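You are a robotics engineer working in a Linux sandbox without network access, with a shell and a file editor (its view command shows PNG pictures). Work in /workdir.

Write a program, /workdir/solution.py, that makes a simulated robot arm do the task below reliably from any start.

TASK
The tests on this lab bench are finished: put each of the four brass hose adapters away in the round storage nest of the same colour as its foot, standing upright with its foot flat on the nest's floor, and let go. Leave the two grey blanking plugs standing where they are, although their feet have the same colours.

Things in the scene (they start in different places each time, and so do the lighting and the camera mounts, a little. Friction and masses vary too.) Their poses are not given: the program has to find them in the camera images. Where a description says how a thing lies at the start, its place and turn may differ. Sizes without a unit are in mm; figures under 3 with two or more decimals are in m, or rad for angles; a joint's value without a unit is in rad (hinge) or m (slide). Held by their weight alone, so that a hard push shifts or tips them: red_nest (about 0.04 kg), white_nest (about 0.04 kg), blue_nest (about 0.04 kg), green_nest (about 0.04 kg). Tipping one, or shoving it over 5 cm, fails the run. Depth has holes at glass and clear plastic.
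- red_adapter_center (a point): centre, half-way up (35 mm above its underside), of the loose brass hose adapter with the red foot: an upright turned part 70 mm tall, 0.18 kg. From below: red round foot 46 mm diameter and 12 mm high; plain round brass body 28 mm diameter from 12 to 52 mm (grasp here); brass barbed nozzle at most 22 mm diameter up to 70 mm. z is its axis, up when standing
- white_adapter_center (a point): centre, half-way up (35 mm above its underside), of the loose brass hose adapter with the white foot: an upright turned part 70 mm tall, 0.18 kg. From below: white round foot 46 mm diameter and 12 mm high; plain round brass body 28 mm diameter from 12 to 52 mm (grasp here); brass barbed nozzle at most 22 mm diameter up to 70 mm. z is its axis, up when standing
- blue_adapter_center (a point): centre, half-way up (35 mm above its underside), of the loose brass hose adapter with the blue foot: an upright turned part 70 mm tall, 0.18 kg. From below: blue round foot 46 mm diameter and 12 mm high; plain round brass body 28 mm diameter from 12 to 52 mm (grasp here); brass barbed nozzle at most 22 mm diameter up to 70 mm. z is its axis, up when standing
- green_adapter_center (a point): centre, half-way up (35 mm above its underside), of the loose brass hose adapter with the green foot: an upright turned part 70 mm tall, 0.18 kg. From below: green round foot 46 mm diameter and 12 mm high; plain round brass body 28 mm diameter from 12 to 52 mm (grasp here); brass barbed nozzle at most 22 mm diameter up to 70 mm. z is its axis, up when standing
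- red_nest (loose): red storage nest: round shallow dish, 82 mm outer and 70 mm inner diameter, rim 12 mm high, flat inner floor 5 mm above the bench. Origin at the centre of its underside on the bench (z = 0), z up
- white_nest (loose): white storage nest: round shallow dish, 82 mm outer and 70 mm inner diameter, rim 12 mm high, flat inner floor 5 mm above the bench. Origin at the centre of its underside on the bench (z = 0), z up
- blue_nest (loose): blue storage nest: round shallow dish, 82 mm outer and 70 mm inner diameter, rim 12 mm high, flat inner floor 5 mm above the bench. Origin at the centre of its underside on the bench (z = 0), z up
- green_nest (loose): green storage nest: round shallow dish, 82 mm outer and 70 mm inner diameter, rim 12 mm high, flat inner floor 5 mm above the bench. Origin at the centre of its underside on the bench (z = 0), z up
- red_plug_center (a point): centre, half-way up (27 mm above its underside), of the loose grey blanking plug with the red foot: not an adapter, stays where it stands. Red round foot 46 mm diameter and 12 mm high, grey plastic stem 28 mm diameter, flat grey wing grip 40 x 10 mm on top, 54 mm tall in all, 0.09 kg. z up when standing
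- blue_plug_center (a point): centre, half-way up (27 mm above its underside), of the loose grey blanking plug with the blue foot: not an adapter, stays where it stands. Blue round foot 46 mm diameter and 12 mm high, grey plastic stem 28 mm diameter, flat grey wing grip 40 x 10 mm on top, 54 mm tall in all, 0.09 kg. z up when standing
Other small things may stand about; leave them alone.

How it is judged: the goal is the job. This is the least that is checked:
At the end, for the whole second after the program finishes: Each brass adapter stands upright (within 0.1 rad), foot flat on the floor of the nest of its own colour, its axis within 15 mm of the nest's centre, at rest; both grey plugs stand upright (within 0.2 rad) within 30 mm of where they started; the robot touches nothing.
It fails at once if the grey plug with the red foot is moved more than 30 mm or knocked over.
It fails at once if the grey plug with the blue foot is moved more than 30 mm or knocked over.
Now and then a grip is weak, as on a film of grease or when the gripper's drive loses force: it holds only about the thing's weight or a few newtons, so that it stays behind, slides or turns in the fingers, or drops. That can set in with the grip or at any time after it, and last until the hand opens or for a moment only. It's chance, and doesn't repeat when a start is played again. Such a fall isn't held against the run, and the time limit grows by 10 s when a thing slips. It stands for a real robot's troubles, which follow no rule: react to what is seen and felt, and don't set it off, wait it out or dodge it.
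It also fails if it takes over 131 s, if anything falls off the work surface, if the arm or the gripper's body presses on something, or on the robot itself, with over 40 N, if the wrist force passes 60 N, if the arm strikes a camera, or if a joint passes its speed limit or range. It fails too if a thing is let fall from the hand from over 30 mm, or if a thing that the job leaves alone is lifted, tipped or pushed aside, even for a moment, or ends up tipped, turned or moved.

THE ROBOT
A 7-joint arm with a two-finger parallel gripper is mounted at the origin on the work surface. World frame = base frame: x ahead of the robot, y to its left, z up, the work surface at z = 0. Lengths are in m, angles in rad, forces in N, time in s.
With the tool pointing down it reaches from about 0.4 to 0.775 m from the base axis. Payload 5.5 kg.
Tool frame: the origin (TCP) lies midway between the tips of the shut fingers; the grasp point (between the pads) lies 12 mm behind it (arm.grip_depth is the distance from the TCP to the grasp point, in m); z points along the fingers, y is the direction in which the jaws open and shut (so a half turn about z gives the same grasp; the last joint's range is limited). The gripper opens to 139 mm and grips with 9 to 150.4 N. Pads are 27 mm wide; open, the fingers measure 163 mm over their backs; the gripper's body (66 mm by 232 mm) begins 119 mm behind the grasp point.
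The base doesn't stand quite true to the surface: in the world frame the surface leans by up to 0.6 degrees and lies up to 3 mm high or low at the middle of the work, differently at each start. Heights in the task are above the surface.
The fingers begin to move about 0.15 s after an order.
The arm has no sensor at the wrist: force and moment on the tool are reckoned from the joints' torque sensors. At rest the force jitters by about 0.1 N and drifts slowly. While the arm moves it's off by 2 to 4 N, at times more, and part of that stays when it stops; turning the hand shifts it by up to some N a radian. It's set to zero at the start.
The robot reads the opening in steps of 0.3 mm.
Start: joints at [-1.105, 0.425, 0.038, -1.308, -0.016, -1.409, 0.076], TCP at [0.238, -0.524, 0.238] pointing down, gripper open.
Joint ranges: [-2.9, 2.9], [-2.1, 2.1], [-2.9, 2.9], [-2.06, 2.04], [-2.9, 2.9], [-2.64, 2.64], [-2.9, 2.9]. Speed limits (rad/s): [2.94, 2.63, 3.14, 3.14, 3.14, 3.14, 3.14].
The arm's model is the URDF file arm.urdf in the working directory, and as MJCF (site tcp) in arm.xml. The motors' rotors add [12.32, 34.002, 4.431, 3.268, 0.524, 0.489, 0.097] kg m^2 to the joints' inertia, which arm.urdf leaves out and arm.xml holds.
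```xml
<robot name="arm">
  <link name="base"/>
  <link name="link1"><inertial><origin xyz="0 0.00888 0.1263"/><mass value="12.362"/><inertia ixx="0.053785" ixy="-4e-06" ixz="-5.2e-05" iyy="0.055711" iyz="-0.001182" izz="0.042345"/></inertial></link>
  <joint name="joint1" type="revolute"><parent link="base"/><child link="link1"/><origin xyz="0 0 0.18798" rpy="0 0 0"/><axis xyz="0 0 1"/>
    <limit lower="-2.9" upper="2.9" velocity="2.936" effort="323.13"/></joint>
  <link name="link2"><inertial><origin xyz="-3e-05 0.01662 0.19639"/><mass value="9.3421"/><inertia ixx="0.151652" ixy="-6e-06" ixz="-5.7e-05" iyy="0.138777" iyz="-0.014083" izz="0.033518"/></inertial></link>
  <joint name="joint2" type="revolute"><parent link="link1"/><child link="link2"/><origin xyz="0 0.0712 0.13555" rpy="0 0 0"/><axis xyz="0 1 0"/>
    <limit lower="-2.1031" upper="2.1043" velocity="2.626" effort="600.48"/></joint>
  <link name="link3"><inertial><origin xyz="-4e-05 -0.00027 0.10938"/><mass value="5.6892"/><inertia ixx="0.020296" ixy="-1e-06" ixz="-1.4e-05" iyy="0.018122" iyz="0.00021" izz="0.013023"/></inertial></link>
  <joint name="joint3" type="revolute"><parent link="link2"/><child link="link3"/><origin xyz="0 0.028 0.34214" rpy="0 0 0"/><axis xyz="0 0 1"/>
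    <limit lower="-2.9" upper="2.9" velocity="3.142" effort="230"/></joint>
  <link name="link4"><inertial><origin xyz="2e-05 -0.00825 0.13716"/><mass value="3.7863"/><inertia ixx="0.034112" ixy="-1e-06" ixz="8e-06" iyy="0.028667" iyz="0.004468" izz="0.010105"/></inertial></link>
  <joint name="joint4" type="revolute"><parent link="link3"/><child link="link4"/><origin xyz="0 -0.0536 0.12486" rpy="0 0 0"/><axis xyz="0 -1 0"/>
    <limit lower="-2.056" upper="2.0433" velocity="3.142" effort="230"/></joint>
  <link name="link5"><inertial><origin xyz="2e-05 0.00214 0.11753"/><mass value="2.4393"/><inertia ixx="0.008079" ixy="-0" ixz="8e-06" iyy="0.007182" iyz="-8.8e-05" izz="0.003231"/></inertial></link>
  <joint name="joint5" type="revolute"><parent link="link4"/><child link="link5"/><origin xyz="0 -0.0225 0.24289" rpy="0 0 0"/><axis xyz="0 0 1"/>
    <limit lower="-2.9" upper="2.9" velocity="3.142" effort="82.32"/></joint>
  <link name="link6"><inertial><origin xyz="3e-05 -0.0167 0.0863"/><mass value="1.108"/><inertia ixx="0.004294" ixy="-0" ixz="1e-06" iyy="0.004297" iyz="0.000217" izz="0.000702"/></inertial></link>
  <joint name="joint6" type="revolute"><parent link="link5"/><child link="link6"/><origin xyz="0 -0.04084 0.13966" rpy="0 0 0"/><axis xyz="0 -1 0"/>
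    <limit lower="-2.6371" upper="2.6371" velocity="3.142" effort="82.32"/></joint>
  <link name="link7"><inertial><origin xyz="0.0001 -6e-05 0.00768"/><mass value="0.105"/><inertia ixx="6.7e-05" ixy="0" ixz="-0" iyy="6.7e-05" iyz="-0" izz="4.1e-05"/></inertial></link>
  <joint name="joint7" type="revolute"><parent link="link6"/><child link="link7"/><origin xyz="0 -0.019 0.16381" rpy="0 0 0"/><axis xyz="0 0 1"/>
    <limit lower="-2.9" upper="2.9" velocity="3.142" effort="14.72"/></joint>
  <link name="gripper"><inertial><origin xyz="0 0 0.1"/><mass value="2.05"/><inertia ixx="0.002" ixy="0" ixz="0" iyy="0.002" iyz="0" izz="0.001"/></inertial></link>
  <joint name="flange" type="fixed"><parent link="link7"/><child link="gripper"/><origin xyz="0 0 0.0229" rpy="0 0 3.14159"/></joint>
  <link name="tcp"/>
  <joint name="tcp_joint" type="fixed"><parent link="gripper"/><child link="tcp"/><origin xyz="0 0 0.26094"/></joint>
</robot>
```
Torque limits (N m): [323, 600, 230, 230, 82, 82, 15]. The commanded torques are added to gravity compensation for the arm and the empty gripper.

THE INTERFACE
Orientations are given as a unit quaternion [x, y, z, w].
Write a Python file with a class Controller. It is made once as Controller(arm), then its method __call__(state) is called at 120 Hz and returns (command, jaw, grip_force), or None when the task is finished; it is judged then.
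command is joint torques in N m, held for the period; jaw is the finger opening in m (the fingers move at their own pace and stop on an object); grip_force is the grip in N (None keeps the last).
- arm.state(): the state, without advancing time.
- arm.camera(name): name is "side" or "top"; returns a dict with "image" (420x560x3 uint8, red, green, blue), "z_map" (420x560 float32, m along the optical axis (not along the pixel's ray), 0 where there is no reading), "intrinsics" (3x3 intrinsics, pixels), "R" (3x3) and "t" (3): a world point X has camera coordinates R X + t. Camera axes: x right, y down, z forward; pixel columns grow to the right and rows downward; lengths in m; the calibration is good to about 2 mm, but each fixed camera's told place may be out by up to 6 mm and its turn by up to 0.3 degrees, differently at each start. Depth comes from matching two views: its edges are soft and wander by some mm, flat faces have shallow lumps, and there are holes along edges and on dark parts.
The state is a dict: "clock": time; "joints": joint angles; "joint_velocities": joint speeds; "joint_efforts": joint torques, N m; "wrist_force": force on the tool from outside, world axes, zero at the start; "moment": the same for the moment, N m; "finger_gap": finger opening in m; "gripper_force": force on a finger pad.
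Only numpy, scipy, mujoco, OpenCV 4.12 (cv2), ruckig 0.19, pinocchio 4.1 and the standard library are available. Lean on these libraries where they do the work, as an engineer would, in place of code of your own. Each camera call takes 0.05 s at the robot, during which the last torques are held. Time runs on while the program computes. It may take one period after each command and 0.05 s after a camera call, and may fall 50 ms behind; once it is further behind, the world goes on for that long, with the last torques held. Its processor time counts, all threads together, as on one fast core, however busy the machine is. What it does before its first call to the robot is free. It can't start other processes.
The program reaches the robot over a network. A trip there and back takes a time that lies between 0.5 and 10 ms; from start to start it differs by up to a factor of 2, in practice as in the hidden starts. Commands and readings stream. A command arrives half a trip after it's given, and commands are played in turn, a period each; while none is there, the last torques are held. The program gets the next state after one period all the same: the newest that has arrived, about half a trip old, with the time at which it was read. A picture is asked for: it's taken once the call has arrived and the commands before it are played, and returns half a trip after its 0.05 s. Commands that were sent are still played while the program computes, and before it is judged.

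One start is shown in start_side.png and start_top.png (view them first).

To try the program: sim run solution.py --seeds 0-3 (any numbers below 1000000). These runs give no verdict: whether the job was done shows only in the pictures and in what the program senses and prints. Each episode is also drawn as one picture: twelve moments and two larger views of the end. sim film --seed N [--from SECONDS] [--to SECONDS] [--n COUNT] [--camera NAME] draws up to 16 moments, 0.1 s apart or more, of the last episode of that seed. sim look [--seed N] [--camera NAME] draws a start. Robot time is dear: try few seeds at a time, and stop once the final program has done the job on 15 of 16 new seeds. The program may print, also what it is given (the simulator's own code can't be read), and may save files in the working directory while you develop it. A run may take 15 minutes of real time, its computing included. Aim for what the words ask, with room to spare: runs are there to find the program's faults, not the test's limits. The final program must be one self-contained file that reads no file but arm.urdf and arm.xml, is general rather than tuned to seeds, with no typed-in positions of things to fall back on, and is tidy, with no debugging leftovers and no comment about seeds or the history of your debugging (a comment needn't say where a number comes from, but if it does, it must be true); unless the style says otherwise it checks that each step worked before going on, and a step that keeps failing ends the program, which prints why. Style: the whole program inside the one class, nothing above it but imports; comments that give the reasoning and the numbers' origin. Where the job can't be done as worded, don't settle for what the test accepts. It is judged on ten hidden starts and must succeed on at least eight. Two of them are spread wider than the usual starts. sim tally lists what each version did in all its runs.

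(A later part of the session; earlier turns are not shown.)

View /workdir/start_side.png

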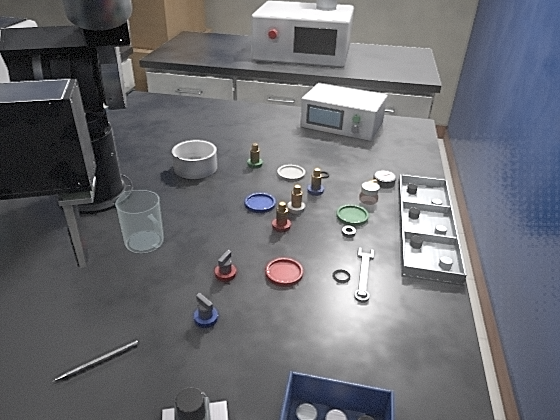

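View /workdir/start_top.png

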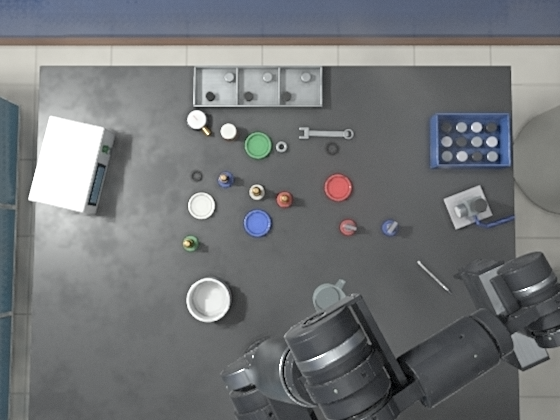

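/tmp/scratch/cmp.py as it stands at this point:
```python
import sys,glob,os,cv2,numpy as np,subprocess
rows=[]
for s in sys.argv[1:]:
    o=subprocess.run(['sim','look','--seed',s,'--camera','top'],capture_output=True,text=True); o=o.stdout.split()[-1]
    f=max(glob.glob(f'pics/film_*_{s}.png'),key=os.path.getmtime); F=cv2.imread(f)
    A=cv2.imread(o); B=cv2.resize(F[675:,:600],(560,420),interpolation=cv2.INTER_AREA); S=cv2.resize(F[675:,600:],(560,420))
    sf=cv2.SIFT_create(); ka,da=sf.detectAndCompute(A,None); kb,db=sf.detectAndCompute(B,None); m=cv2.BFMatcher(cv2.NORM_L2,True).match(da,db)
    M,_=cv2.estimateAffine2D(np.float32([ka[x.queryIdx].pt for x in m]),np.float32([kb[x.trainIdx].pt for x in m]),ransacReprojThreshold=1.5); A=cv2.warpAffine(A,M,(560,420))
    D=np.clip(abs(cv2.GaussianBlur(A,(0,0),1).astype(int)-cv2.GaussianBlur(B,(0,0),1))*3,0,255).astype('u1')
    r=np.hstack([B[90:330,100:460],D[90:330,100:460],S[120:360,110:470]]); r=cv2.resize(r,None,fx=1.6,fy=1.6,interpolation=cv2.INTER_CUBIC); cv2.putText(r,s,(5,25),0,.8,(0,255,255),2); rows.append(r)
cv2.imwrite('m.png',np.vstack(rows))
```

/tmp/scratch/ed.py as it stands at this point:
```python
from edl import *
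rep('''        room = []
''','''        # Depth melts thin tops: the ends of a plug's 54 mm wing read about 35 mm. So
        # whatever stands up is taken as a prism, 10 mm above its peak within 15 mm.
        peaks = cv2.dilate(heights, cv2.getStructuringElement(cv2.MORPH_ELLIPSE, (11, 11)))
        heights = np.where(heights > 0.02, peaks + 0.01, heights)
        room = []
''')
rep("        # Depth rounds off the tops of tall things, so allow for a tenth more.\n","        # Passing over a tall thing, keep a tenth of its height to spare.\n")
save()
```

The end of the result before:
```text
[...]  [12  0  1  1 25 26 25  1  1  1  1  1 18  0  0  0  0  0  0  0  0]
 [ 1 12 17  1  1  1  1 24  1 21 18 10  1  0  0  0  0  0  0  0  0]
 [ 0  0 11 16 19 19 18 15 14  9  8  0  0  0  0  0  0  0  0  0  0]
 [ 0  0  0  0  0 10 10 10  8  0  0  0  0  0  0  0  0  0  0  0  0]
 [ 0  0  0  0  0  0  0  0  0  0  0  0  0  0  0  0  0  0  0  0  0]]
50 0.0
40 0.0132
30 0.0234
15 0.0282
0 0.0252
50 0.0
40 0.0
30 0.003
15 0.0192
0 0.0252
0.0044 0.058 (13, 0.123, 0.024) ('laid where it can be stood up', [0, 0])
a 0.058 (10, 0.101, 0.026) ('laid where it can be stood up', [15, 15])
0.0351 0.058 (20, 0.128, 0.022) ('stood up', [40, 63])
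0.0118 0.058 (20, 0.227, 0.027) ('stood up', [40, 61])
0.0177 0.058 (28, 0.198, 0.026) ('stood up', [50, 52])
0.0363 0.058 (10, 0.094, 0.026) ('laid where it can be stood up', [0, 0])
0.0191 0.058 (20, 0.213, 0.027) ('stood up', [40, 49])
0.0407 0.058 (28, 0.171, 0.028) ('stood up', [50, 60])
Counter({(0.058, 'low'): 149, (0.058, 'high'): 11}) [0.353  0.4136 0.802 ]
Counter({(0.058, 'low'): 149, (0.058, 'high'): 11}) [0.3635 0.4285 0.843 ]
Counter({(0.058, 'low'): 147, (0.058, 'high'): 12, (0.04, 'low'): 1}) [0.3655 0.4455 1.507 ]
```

```bash
cd /tmp/scratch; sed -i "s/wing read about 35 mm. So/wing read 30 to 45 mm. So/" solution.py; cp solution.py /workdir/solution.py; cat > place.txt <<'E'
    staged=False
    def _choose(s,w):
        a=s.adapters['white']
        if s.tipped and not s.staged:
            assert not a.standing
            s.staged=True; room=yield from s._room(a); g=yield from s._grasps(a,room,np.radians((0,-15,15)),.012)
            t=(.69-a.heading)%(2*np.pi)
            p=yield from s._plan('STAGED BESIDE THE PLUG',room,g,s._above(np.array([.408,-.26]),.017),0,(t,t-2*np.pi),.008); p.adapter=a
            return p
        if not s.tipped: w=[a]
        if s.staged and a.standing: raise RuntimeError('test over')
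        return (yield from Logged._choose(s,[a]))
E
(cat solution.py wrap.txt; sed 's/WHERE/min([i for i in p.stops],key=lambda i:abs(i-4))/' tip.txt; cat place.txt) > /workdir/dev.py; cd /workdir; sim run dev.py --seeds 11; sim tally | tail -2
```

```text
seed 11: ran (65.7 s, 1.4 s of it while the program computed)
  peaks (forces smoothed over 0.04 s; joint_speed as a share of its limit): {'wrist_N': 7.24, 'joint_speed': 0.5}
  printed:
      survey 0.8 {'green': [122.2, 101.9], 'blue': [35.8, -345.2], 'red': [-113.9, 437.9], 'white': [-17.6, -272.8]}
      housing [-1.  -1.1  3.4]
    12.0 s, white adapter: TIPPED ON PURPOSE
      survey 14.3 {'white': ('lying', [0.414, -0.346], np.float64(0.75), 0.017), 'green': [122.0, 102.5], 'blue': [35.0, -346.1], 'red': [-114.6, 438.2]}
      plan white [ 0.4137 -0.3459  0.0149] [ 0.408  -0.26    0.0147] carry 0.139 tilt [0, 0] 0.058 2
    30.7 s, white adapter: STAGED BESIDE THE PLUG, -0.2 mm from the height expected
      survey 32.8 {'white': ('lying', [0.408, -0.257], np.float64(0.64), 0.019), 'green': [122.6, 101.5], 'blue': [35.1, -346.0], 'red': [-113.7, 438.5]}
      plan white [ 0.4076 -0.2572  0.0164] [ 0.438  -0.385   0.0146] carry 0.15 tilt [0, 0] 0.058 2
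    48.8 s, white adapter: laid where it can be stood up, +2.1 mm from the height expected
      survey 50.7 {'white': ('lying', [0.434, -0.383], np.float64(1.12), 0.017), 'green': [121.9, 101.7], 'blue': [34.8, -345.9], 'red': [-113.3, 439.0]}
      plan white [ 0.4338 -0.3833  0.0213] [ 0.369  -0.361   0.0364] carry 0.09 tilt [50, 54] 0.058 2
    62.8 s, white adapter: stood up, +5.8 mm from the height expected (doubtful)
      survey 64.3 {'green': [122.6, 102.4], 'blue': [35.3, -346.2], 'red': [-114.2, 437.6], 'white': [-45.9, -209.6]}
    Stopped at 64.3 s: test over
      tag 0.0044
seed 11 drawn, picture: /workdir/pics/film_38_11.png
1 run
version 13, dev.py: 1 runs, on seeds 11; peak wrist force 7 N, highest fall 4 mm, largest shift of a thing to be left alone 0 mm
The program as it stands hasn't run.
```

```bash
cd /workdir; cmp solution.py /tmp/scratch/solution.py && echo same; sim tally | tail -3; sim run solution.py --seeds 200-203; python /tmp/scratch/cmp.py 200 201 202 203
```

View /workdir/m.png

```text
same
version 12, dev.py: 1 runs, on seeds 11; peak wrist force 20 N, highest fall 2 mm, largest shift of a thing to be left alone 0 mm
version 13, dev.py: 1 runs, on seeds 11; peak wrist force 7 N, highest fall 4 mm, largest shift of a thing to be left alone 0 mm
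The program as it stands hasn't run.
seed 200: ran (63.38 s, 0.68 s of it while the program computed)
  peaks (forces smoothed over 0.04 s; joint_speed as a share of its limit): {'wrist_N': 23.31, 'joint_speed': 0.47}
  printed:
    14.8 s, blue adapter: put in its nest, -0.1 mm from the height expected
    28.4 s, white adapter: put in its nest, -0.1 mm from the height expected
    41.7 s, red adapter: put in its nest, -0.1 mm from the height expected
    60.3 s, green adapter: put in its nest, -0.1 mm from the height expected
    All four adapters stand in their nests (62.1 s).
seed 201: ran (63.43 s, 0.88 s of it while the program computed)
  peaks (forces smoothed over 0.04 s; joint_speed as a share of its limit): {'wrist_N': 18.97, 'joint_speed': 0.45}
  printed:
    16.9 s, blue adapter: put in its nest, +0.1 mm from the height expected
    31.0 s, white adapter: put in its nest, -0.6 mm from the height expected
    46.4 s, green adapter: put in its nest, -1.2 mm from the height expected
    60.4 s, red adapter: put in its nest, -0.1 mm from the height expected
    All four adapters stand in their nests (62.1 s).
seed 202: ran (68.64 s, 0.83 s of it while the program computed)
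  peaks (forces smoothed over 0.04 s; joint_speed as a share of its limit): {'wrist_N': 18.3, 'joint_speed': 0.39}
  printed:
    13.2 s, green adapter: put in its nest, +0.1 mm from the height expected
    22.6 s, blue adapter: the grip gave way, set down to be gripped afresh
    36.4 s, blue adapter: put in its nest, -0.7 mm from the height expected
    49.8 s, red adapter: put in its nest, -0.5 mm from the height expected
    64.8 s, white adapter: put in its nest, -0.5 mm from the height expected
    All four adapters stand in their nests (67.3 s).
seed 203: ran (60.26 s, 0.59 s of it while the program computed)
  peaks (forces smoothed over 0.04 s; joint_speed as a share of its limit): {'wrist_N': 17.94, 'joint_speed': 0.47}
  printed:
    16.4 s, green adapter: put in its nest, -1.3 mm from the height expected
    29.6 s, blue adapter: put in its nest, -0.2 mm from the height expected
    42.7 s, white adapter: put in its nest, +0.2 mm from the height expected
    57.2 s, red adapter: put in its nest, +0.4 mm from the height expected
    All four adapters stand in their nests (59.0 s).
seed 200 drawn, picture: /workdir/pics/film_42_200.png
seed 201 drawn, picture: /workdir/pics/film_42_201.png
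seed 202 drawn, picture: /workdir/pics/film_42_202.png
seed 203 drawn, picture: /workdir/pics/film_42_203.png
4 run
```

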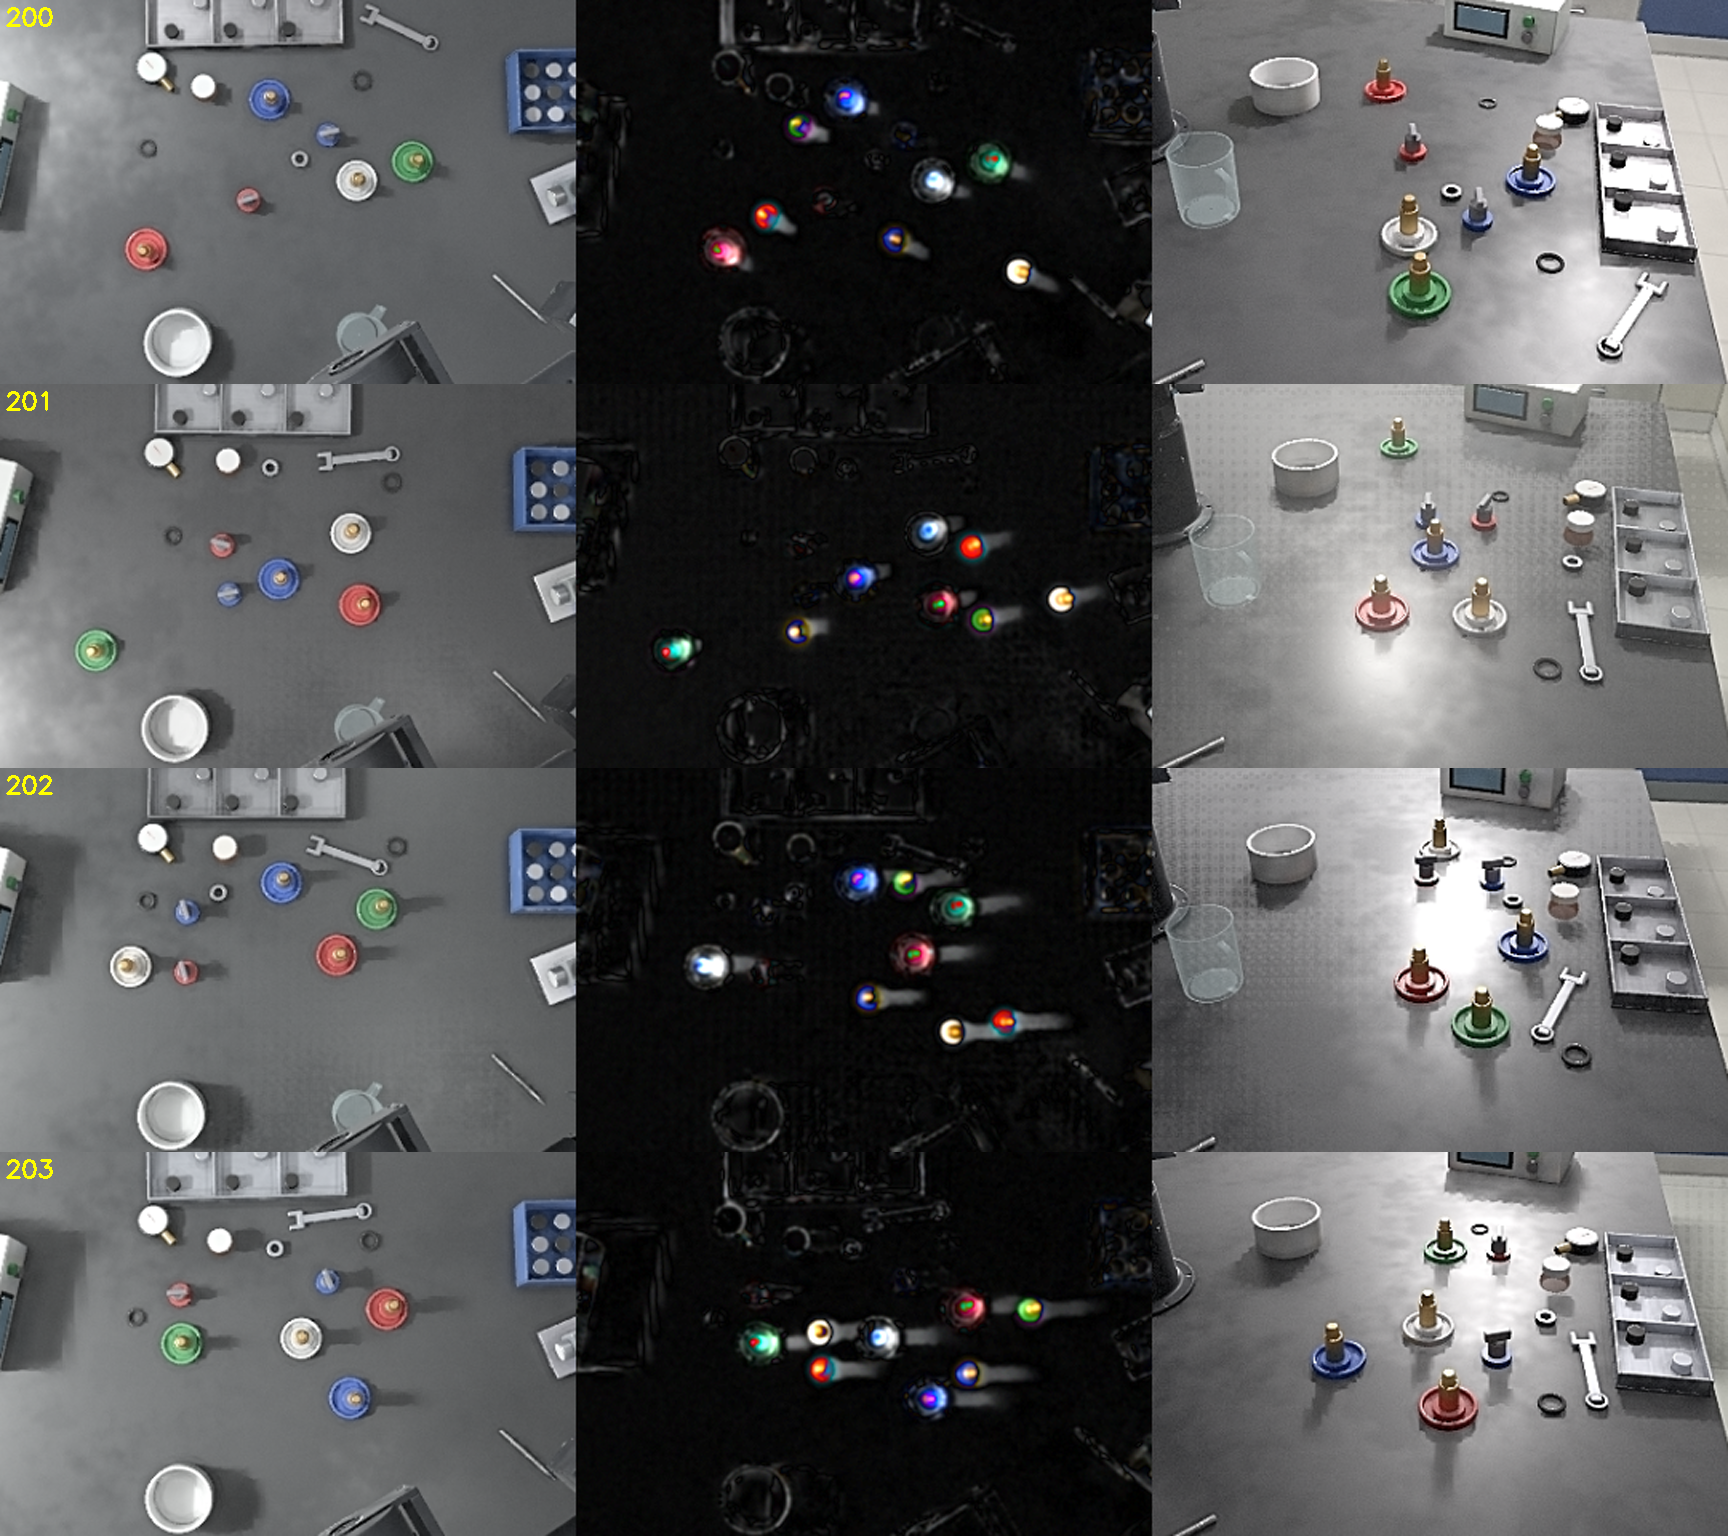

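```bash
cd /workdir; sim run solution.py --seeds 204-207; python /tmp/scratch/cmp.py 204 205 206 207; sim tally | tail -1
```

View /workdir/m.png

```text
seed 204: ran (70.91 s, 1.1 s of it while the program computed)
  peaks (forces smoothed over 0.04 s; joint_speed as a share of its limit): {'wrist_N': 18.43, 'joint_speed': 0.39}
  printed:
    14.8 s, green adapter: put in its nest, -0.4 mm from the height expected
    25.1 s, white adapter: the grip gave way, set down to be gripped afresh
    39.2 s, white adapter: put in its nest, +0.1 mm from the height expected
    52.2 s, blue adapter: put in its nest, -0.2 mm from the height expected
    67.6 s, red adapter: put in its nest, -0.3 mm from the height expected
    All four adapters stand in their nests (69.6 s).
seed 205: ran (62.79 s, 0.82 s of it while the program computed)
  peaks (forces smoothed over 0.04 s; joint_speed as a share of its limit): {'wrist_N': 20.12, 'joint_speed': 0.45}
  printed:
    15.7 s, white adapter: put in its nest, -0.6 mm from the height expected
    30.1 s, blue adapter: put in its nest, +0.6 mm from the height expected
    44.4 s, green adapter: put in its nest, -0.3 mm from the height expected
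    59.6 s, red adapter: put in its nest, +0.1 mm from the height expected
    All four adapters stand in their nests (61.5 s).
seed 206: ran (70.68 s, 0.82 s of it while the program computed)
  peaks (forces smoothed over 0.04 s; joint_speed as a share of its limit): {'wrist_N': 16.86, 'joint_speed': 0.47}
  printed:
    13.8 s, green adapter: put in its nest, -0.1 mm from the height expected
    27.1 s, blue adapter: put in its nest, -0.1 mm from the height expected
    40.7 s, red adapter: put in its nest, -0.2 mm from the height expected
    53.3 s, white adapter: put in its nest, +5.0 mm from the height expected (doubtful)
    66.9 s, white adapter: put in its nest, -0.1 mm from the height expected
    All four adapters stand in their nests (69.3 s).
seed 207: ran (60.48 s, 0.81 s of it while the program computed)
  peaks (forces smoothed over 0.04 s; joint_speed as a share of its limit): {'wrist_N': 17.13, 'joint_speed': 0.41}
  printed:
    15.0 s, blue adapter: put in its nest, -0.1 mm from the height expected
    31.1 s, white adapter: put in its nest, -0.4 mm from the height expected
    43.3 s, red adapter: put in its nest, -0.0 mm from the height expected
    57.0 s, green adapter: put in its nest, +0.2 mm from the height expected
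    All four adapters stand in their nests (59.2 s).
seed 204 drawn, picture: /workdir/pics/film_46_204.png
seed 205 drawn, picture: /workdir/pics/film_46_205.png
seed 206 drawn, picture: /workdir/pics/film_46_206.png
seed 207 drawn, picture: /workdir/pics/film_46_207.png
4 run
version 14, solution.py as it stands: 8 runs, on seeds 200-207; peak wrist force 23 N, highest fall 0 mm, largest shift of a thing to be left alone 0 mm
```

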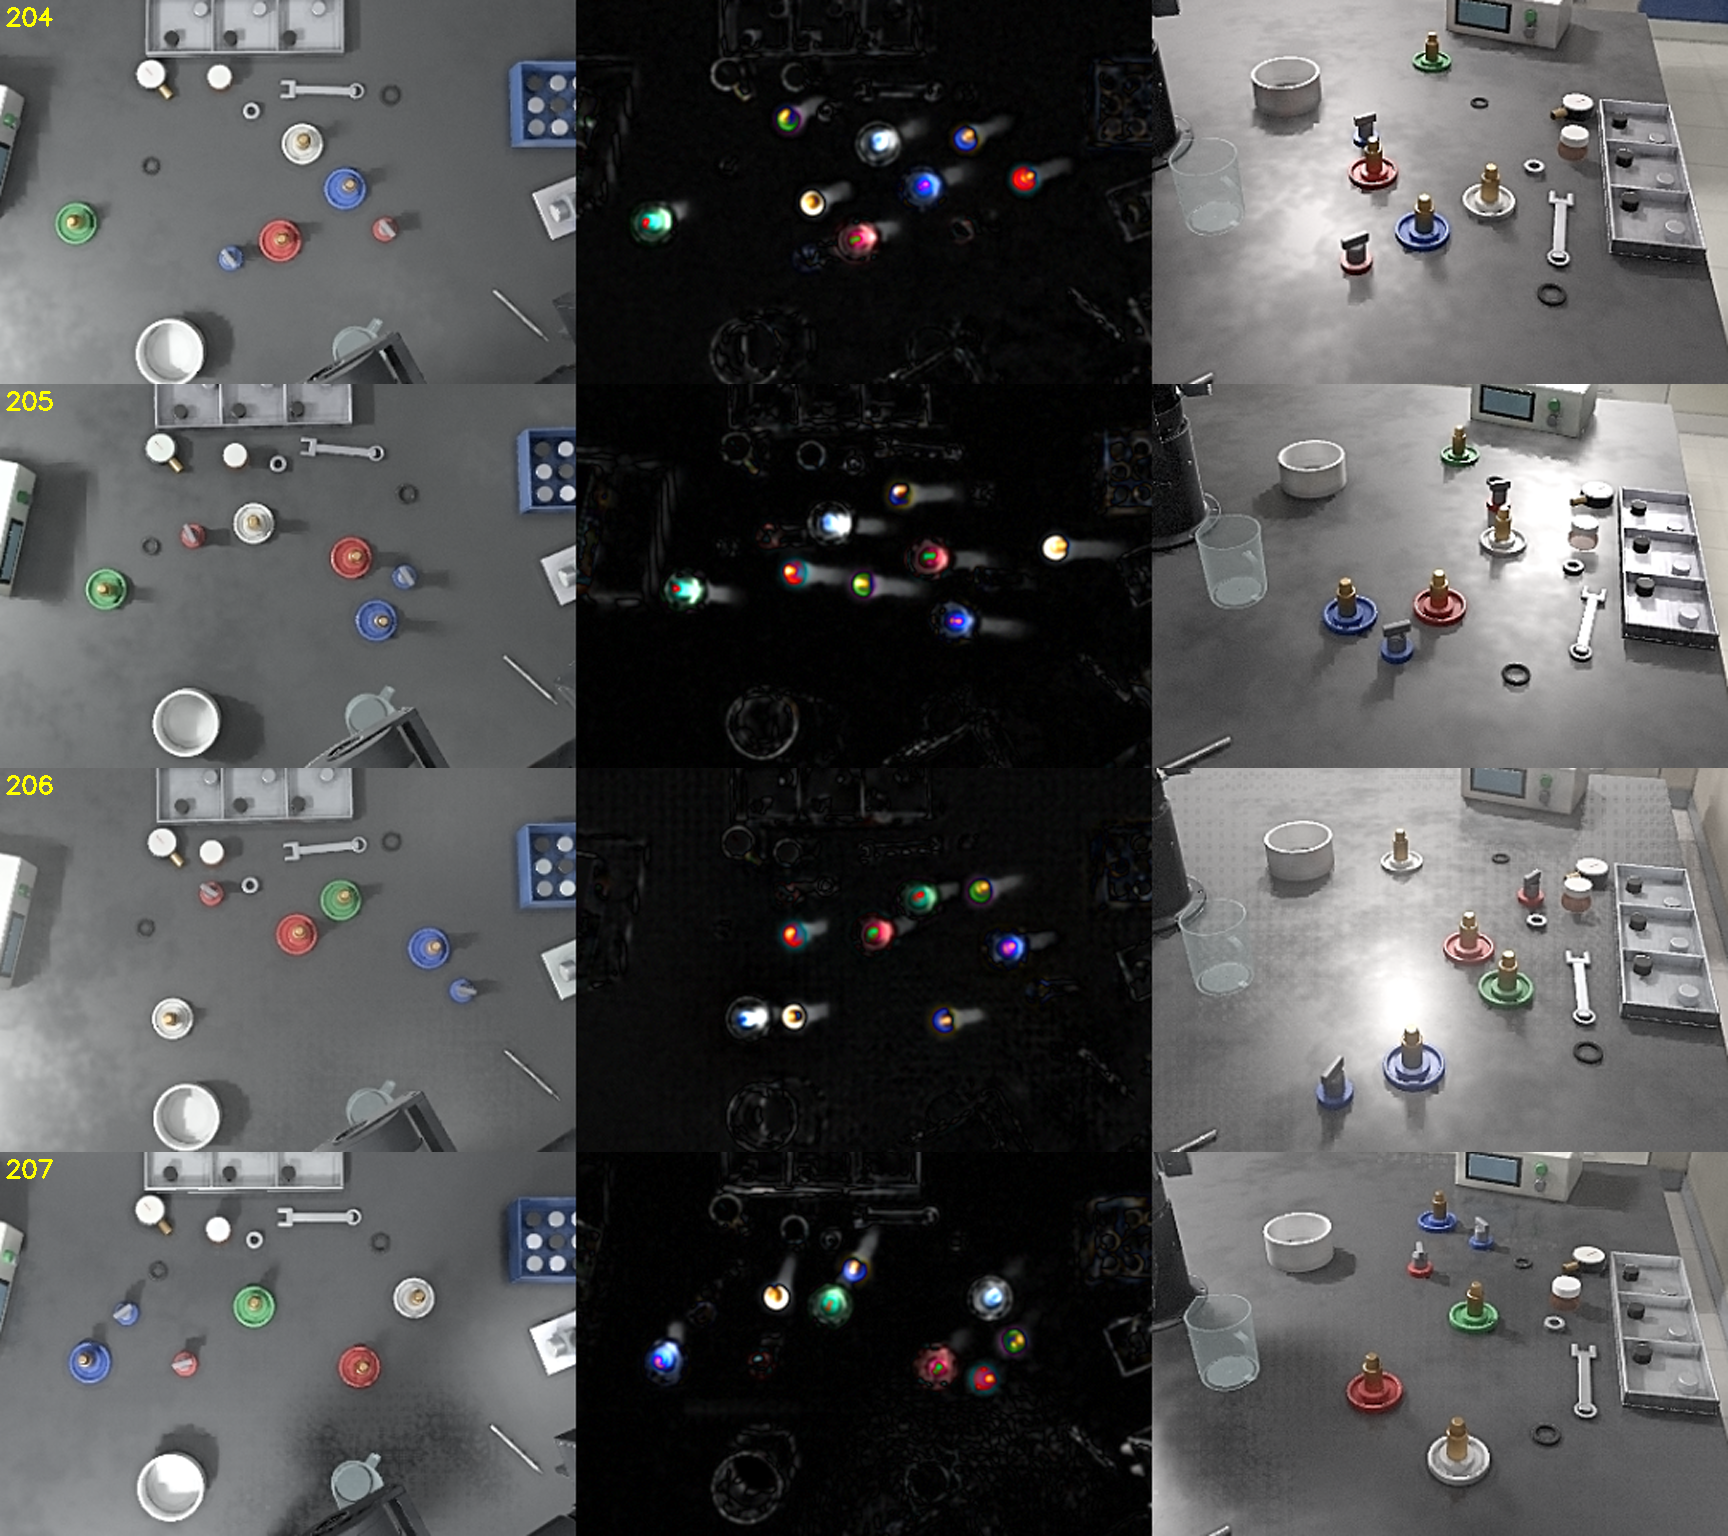

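```bash
cd /workdir; sim run solution.py --seeds 208-211; python /tmp/scratch/cmp.py 208 209 210 211; sim tally | tail -1
```

View /workdir/m.png

```text
seed 208: ran (78.92 s, 1.24 s of it while the program computed)
  peaks (forces smoothed over 0.04 s; joint_speed as a share of its limit): {'wrist_N': 17.9, 'joint_speed': 0.49}
  printed:
    13.8 s, green adapter: put in its nest, +0.2 mm from the height expected
    29.6 s, blue adapter: put in its nest, -0.5 mm from the height expected
    44.0 s, red adapter: put in its nest, -0.5 mm from the height expected
    52.9 s, white adapter: the grip gave way, set down to be gripped afresh
    62.2 s, white adapter: the grip gave way, set down to be gripped afresh
    75.7 s, white adapter: put in its nest, +0.0 mm from the height expected
    All four adapters stand in their nests (77.6 s).
seed 209: ran (73.43 s, 0.83 s of it while the program computed)
  peaks (forces smoothed over 0.04 s; joint_speed as a share of its limit): {'wrist_N': 17.61, 'joint_speed': 0.38}
  printed:
    15.0 s, red adapter: put in its nest, -0.9 mm from the height expected
    29.6 s, blue adapter: put in its nest, +0.4 mm from the height expected
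    43.2 s, white adapter: the grip gave way, set down to be gripped afresh
    57.1 s, white adapter: put in its nest, +0.0 mm from the height expected
    70.5 s, green adapter: put in its nest, -0.3 mm from the height expected
    All four adapters stand in their nests (72.1 s).
seed 210: ran (63.28 s, 0.91 s of it while the program computed)
  peaks (forces smoothed over 0.04 s; joint_speed as a share of its limit): {'wrist_N': 17.8, 'joint_speed': 0.4}
  printed:
    14.1 s, white adapter: put in its nest, -0.4 mm from the height expected
    29.3 s, green adapter: put in its nest, +0.5 mm from the height expected
    45.4 s, blue adapter: put in its nest, +0.5 mm from the height expected
    60.1 s, red adapter: put in its nest, -0.2 mm from the height expected
    All four adapters stand in their nests (62.0 s).
seed 211: ran (61.55 s, 0.77 s of it while the program computed)
  peaks (forces smoothed over 0.04 s; joint_speed as a share of its limit): {'wrist_N': 19.98, 'joint_speed': 0.45}
  printed:
    14.7 s, red adapter: put in its nest, -0.2 mm from the height expected
    27.8 s, green adapter: put in its nest, +0.2 mm from the height expected
    44.8 s, blue adapter: put in its nest, -1.1 mm from the height expected
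    58.5 s, white adapter: put in its nest, +0.1 mm from the height expected
    All four adapters stand in their nests (60.2 s).
seed 208 drawn, picture: /workdir/pics/film_50_208.png
seed 209 drawn, picture: /workdir/pics/film_50_209.png
seed 210 drawn, picture: /workdir/pics/film_50_210.png
seed 211 drawn, picture: /workdir/pics/film_50_211.png
4 run
version 14, solution.py as it stands: 12 runs, on seeds 200-211; peak wrist force 23 N, highest fall 0 mm, largest shift of a thing to be left alone 0 mm
```

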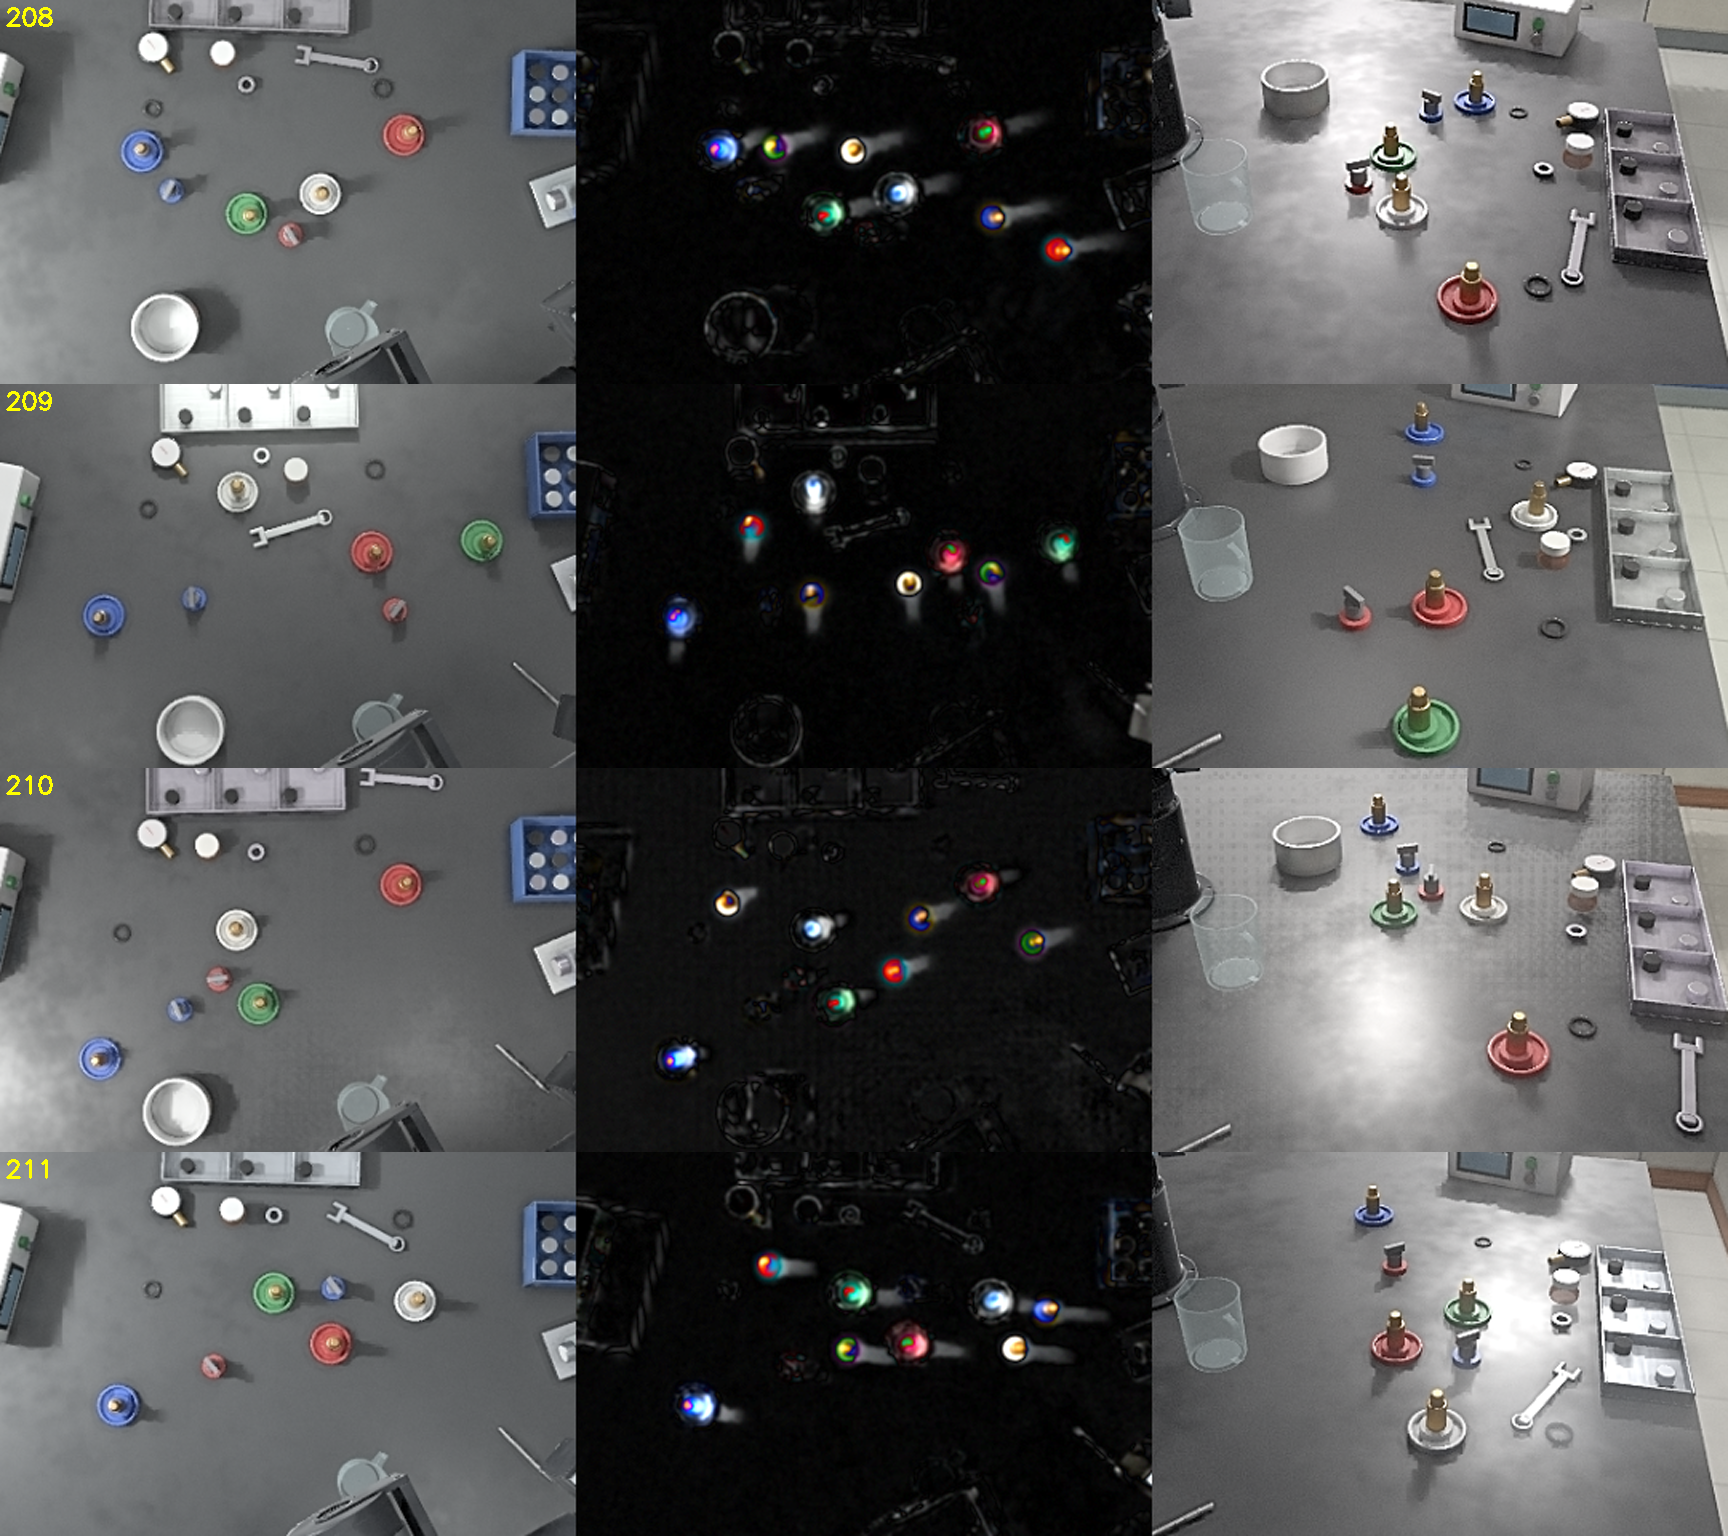

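```bash
cd /workdir; sim run solution.py --seeds 212-215; python /tmp/scratch/cmp.py 212 213 214 215; sim tally | tail -1
```

View /workdir/m.png

```text
seed 212: ran (63.33 s, 0.75 s of it while the program computed)
  peaks (forces smoothed over 0.04 s; joint_speed as a share of its limit): {'wrist_N': 23.22, 'joint_speed': 0.49}
  printed:
    14.6 s, green adapter: put in its nest, -0.0 mm from the height expected
    30.5 s, white adapter: put in its nest, -0.4 mm from the height expected
    45.8 s, blue adapter: put in its nest, +0.1 mm from the height expected
    59.8 s, red adapter: put in its nest, -0.2 mm from the height expected
    All four adapters stand in their nests (62.0 s).
seed 213: ran (64.83 s, 0.8 s of it while the program computed)
  peaks (forces smoothed over 0.04 s; joint_speed as a share of its limit): {'wrist_N': 20.43, 'joint_speed': 0.39}
  printed:
    16.3 s, green adapter: put in its nest, -0.1 mm from the height expected
    31.5 s, red adapter: put in its nest, -0.5 mm from the height expected
    47.0 s, blue adapter: put in its nest, +0.3 mm from the height expected
    61.5 s, white adapter: put in its nest, +0.4 mm from the height expected
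    All four adapters stand in their nests (63.5 s).
seed 214: ran (60.34 s, 0.69 s of it while the program computed)
  peaks (forces smoothed over 0.04 s; joint_speed as a share of its limit): {'wrist_N': 15.07, 'joint_speed': 0.49}
  printed:
    14.1 s, white adapter: put in its nest, -0.3 mm from the height expected
    29.5 s, green adapter: put in its nest, +0.6 mm from the height expected
    44.0 s, red adapter: put in its nest, -0.4 mm from the height expected
    56.9 s, blue adapter: put in its nest, +0.1 mm from the height expected
    All four adapters stand in their nests (59.0 s).
seed 215: ran (69.63 s, 0.98 s of it while the program computed)
  peaks (forces smoothed over 0.04 s; joint_speed as a share of its limit): {'wrist_N': 16.89, 'joint_speed': 0.37}
  printed:
    15.5 s, white adapter: put in its nest, +0.7 mm from the height expected
    30.8 s, blue adapter: put in its nest, -1.4 mm from the height expected
    44.4 s, green adapter: put in its nest, +3.3 mm from the height expected
    53.0 s, red adapter: the grip gave way, set down to be gripped afresh
    66.2 s, red adapter: put in its nest, -0.5 mm from the height expected
    All four adapters stand in their nests (68.3 s).
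seed 212 drawn, picture: /workdir/pics/film_54_212.png
seed 213 drawn, picture: /workdir/pics/film_54_213.png
seed 214 drawn, picture: /workdir/pics/film_54_214.png
seed 215 drawn, picture: /workdir/pics/film_54_215.png
4 run
version 14, solution.py as it stands: 16 runs, on seeds 200-215; peak wrist force 23 N, highest fall 0 mm, largest shift of a thing to be left alone 0 mm
```

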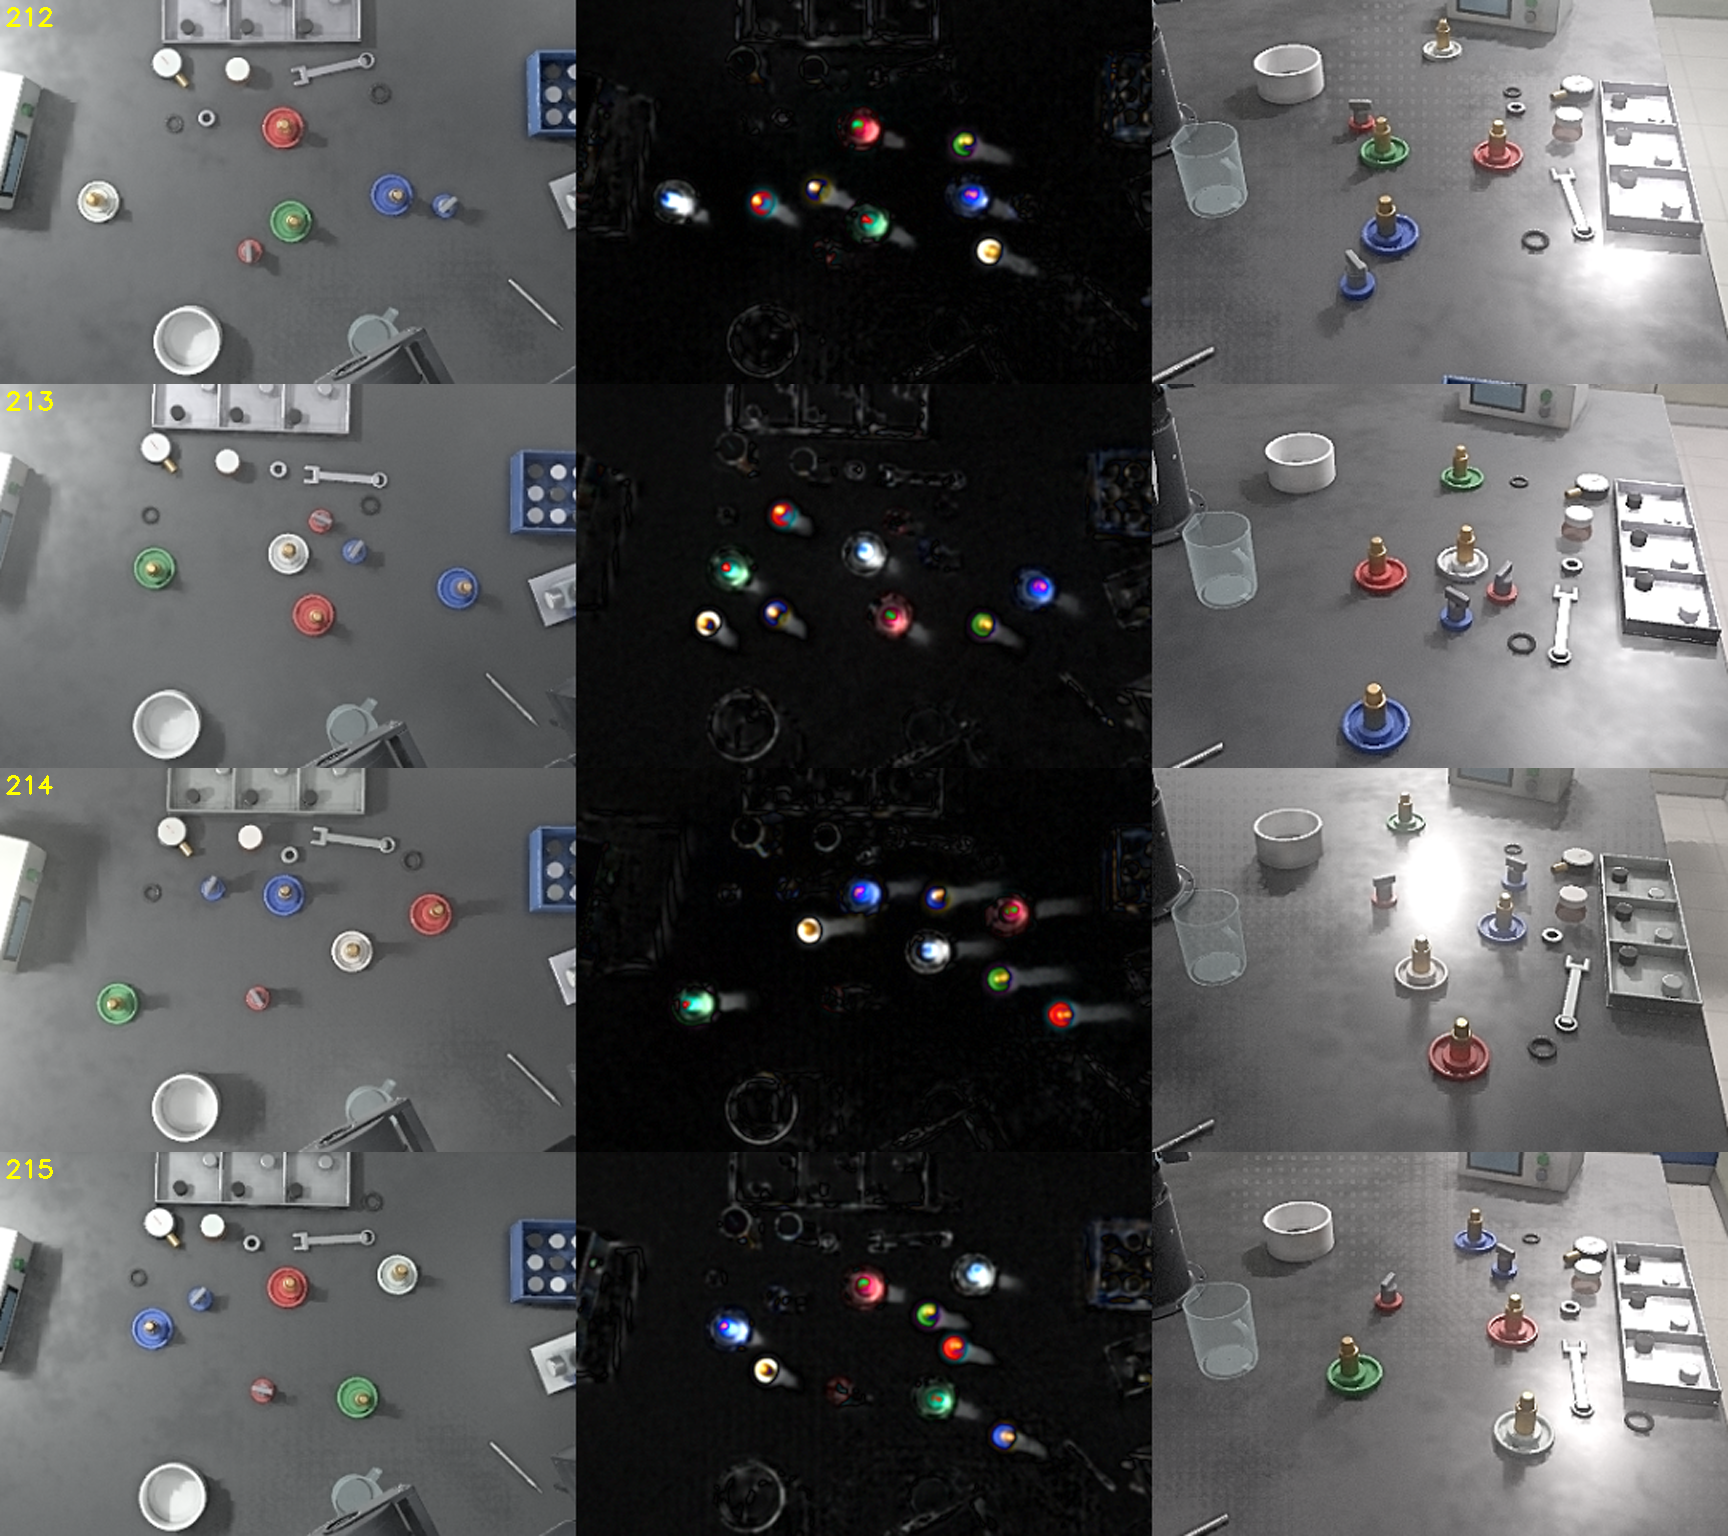

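```bash
cd /workdir; mkdir -p /tmp/scratch/last; mv dev.py data m.png /tmp/scratch/last/; ls; head -14 solution.py; grep -n -i -E "debug|pickle|open\(" solution.py; sim tally | tail -1
```

```text
arm.urdf
arm.xml
pics
solution.py
start_side.png
start_top.png
import itertools
from collections import Counter
from types import SimpleNamespace

import cv2
import mujoco
import numpy as np
import ruckig
from scipy import ndimage
from scipy.interpolate import CubicSpline
from scipy.optimize import least_squares


class Controller:
version 14, solution.py as it stands: 16 runs, on seeds 200-215; peak wrist force 23 N, highest fall 0 mm, largest shift of a thing to be left alone 0 mm
```

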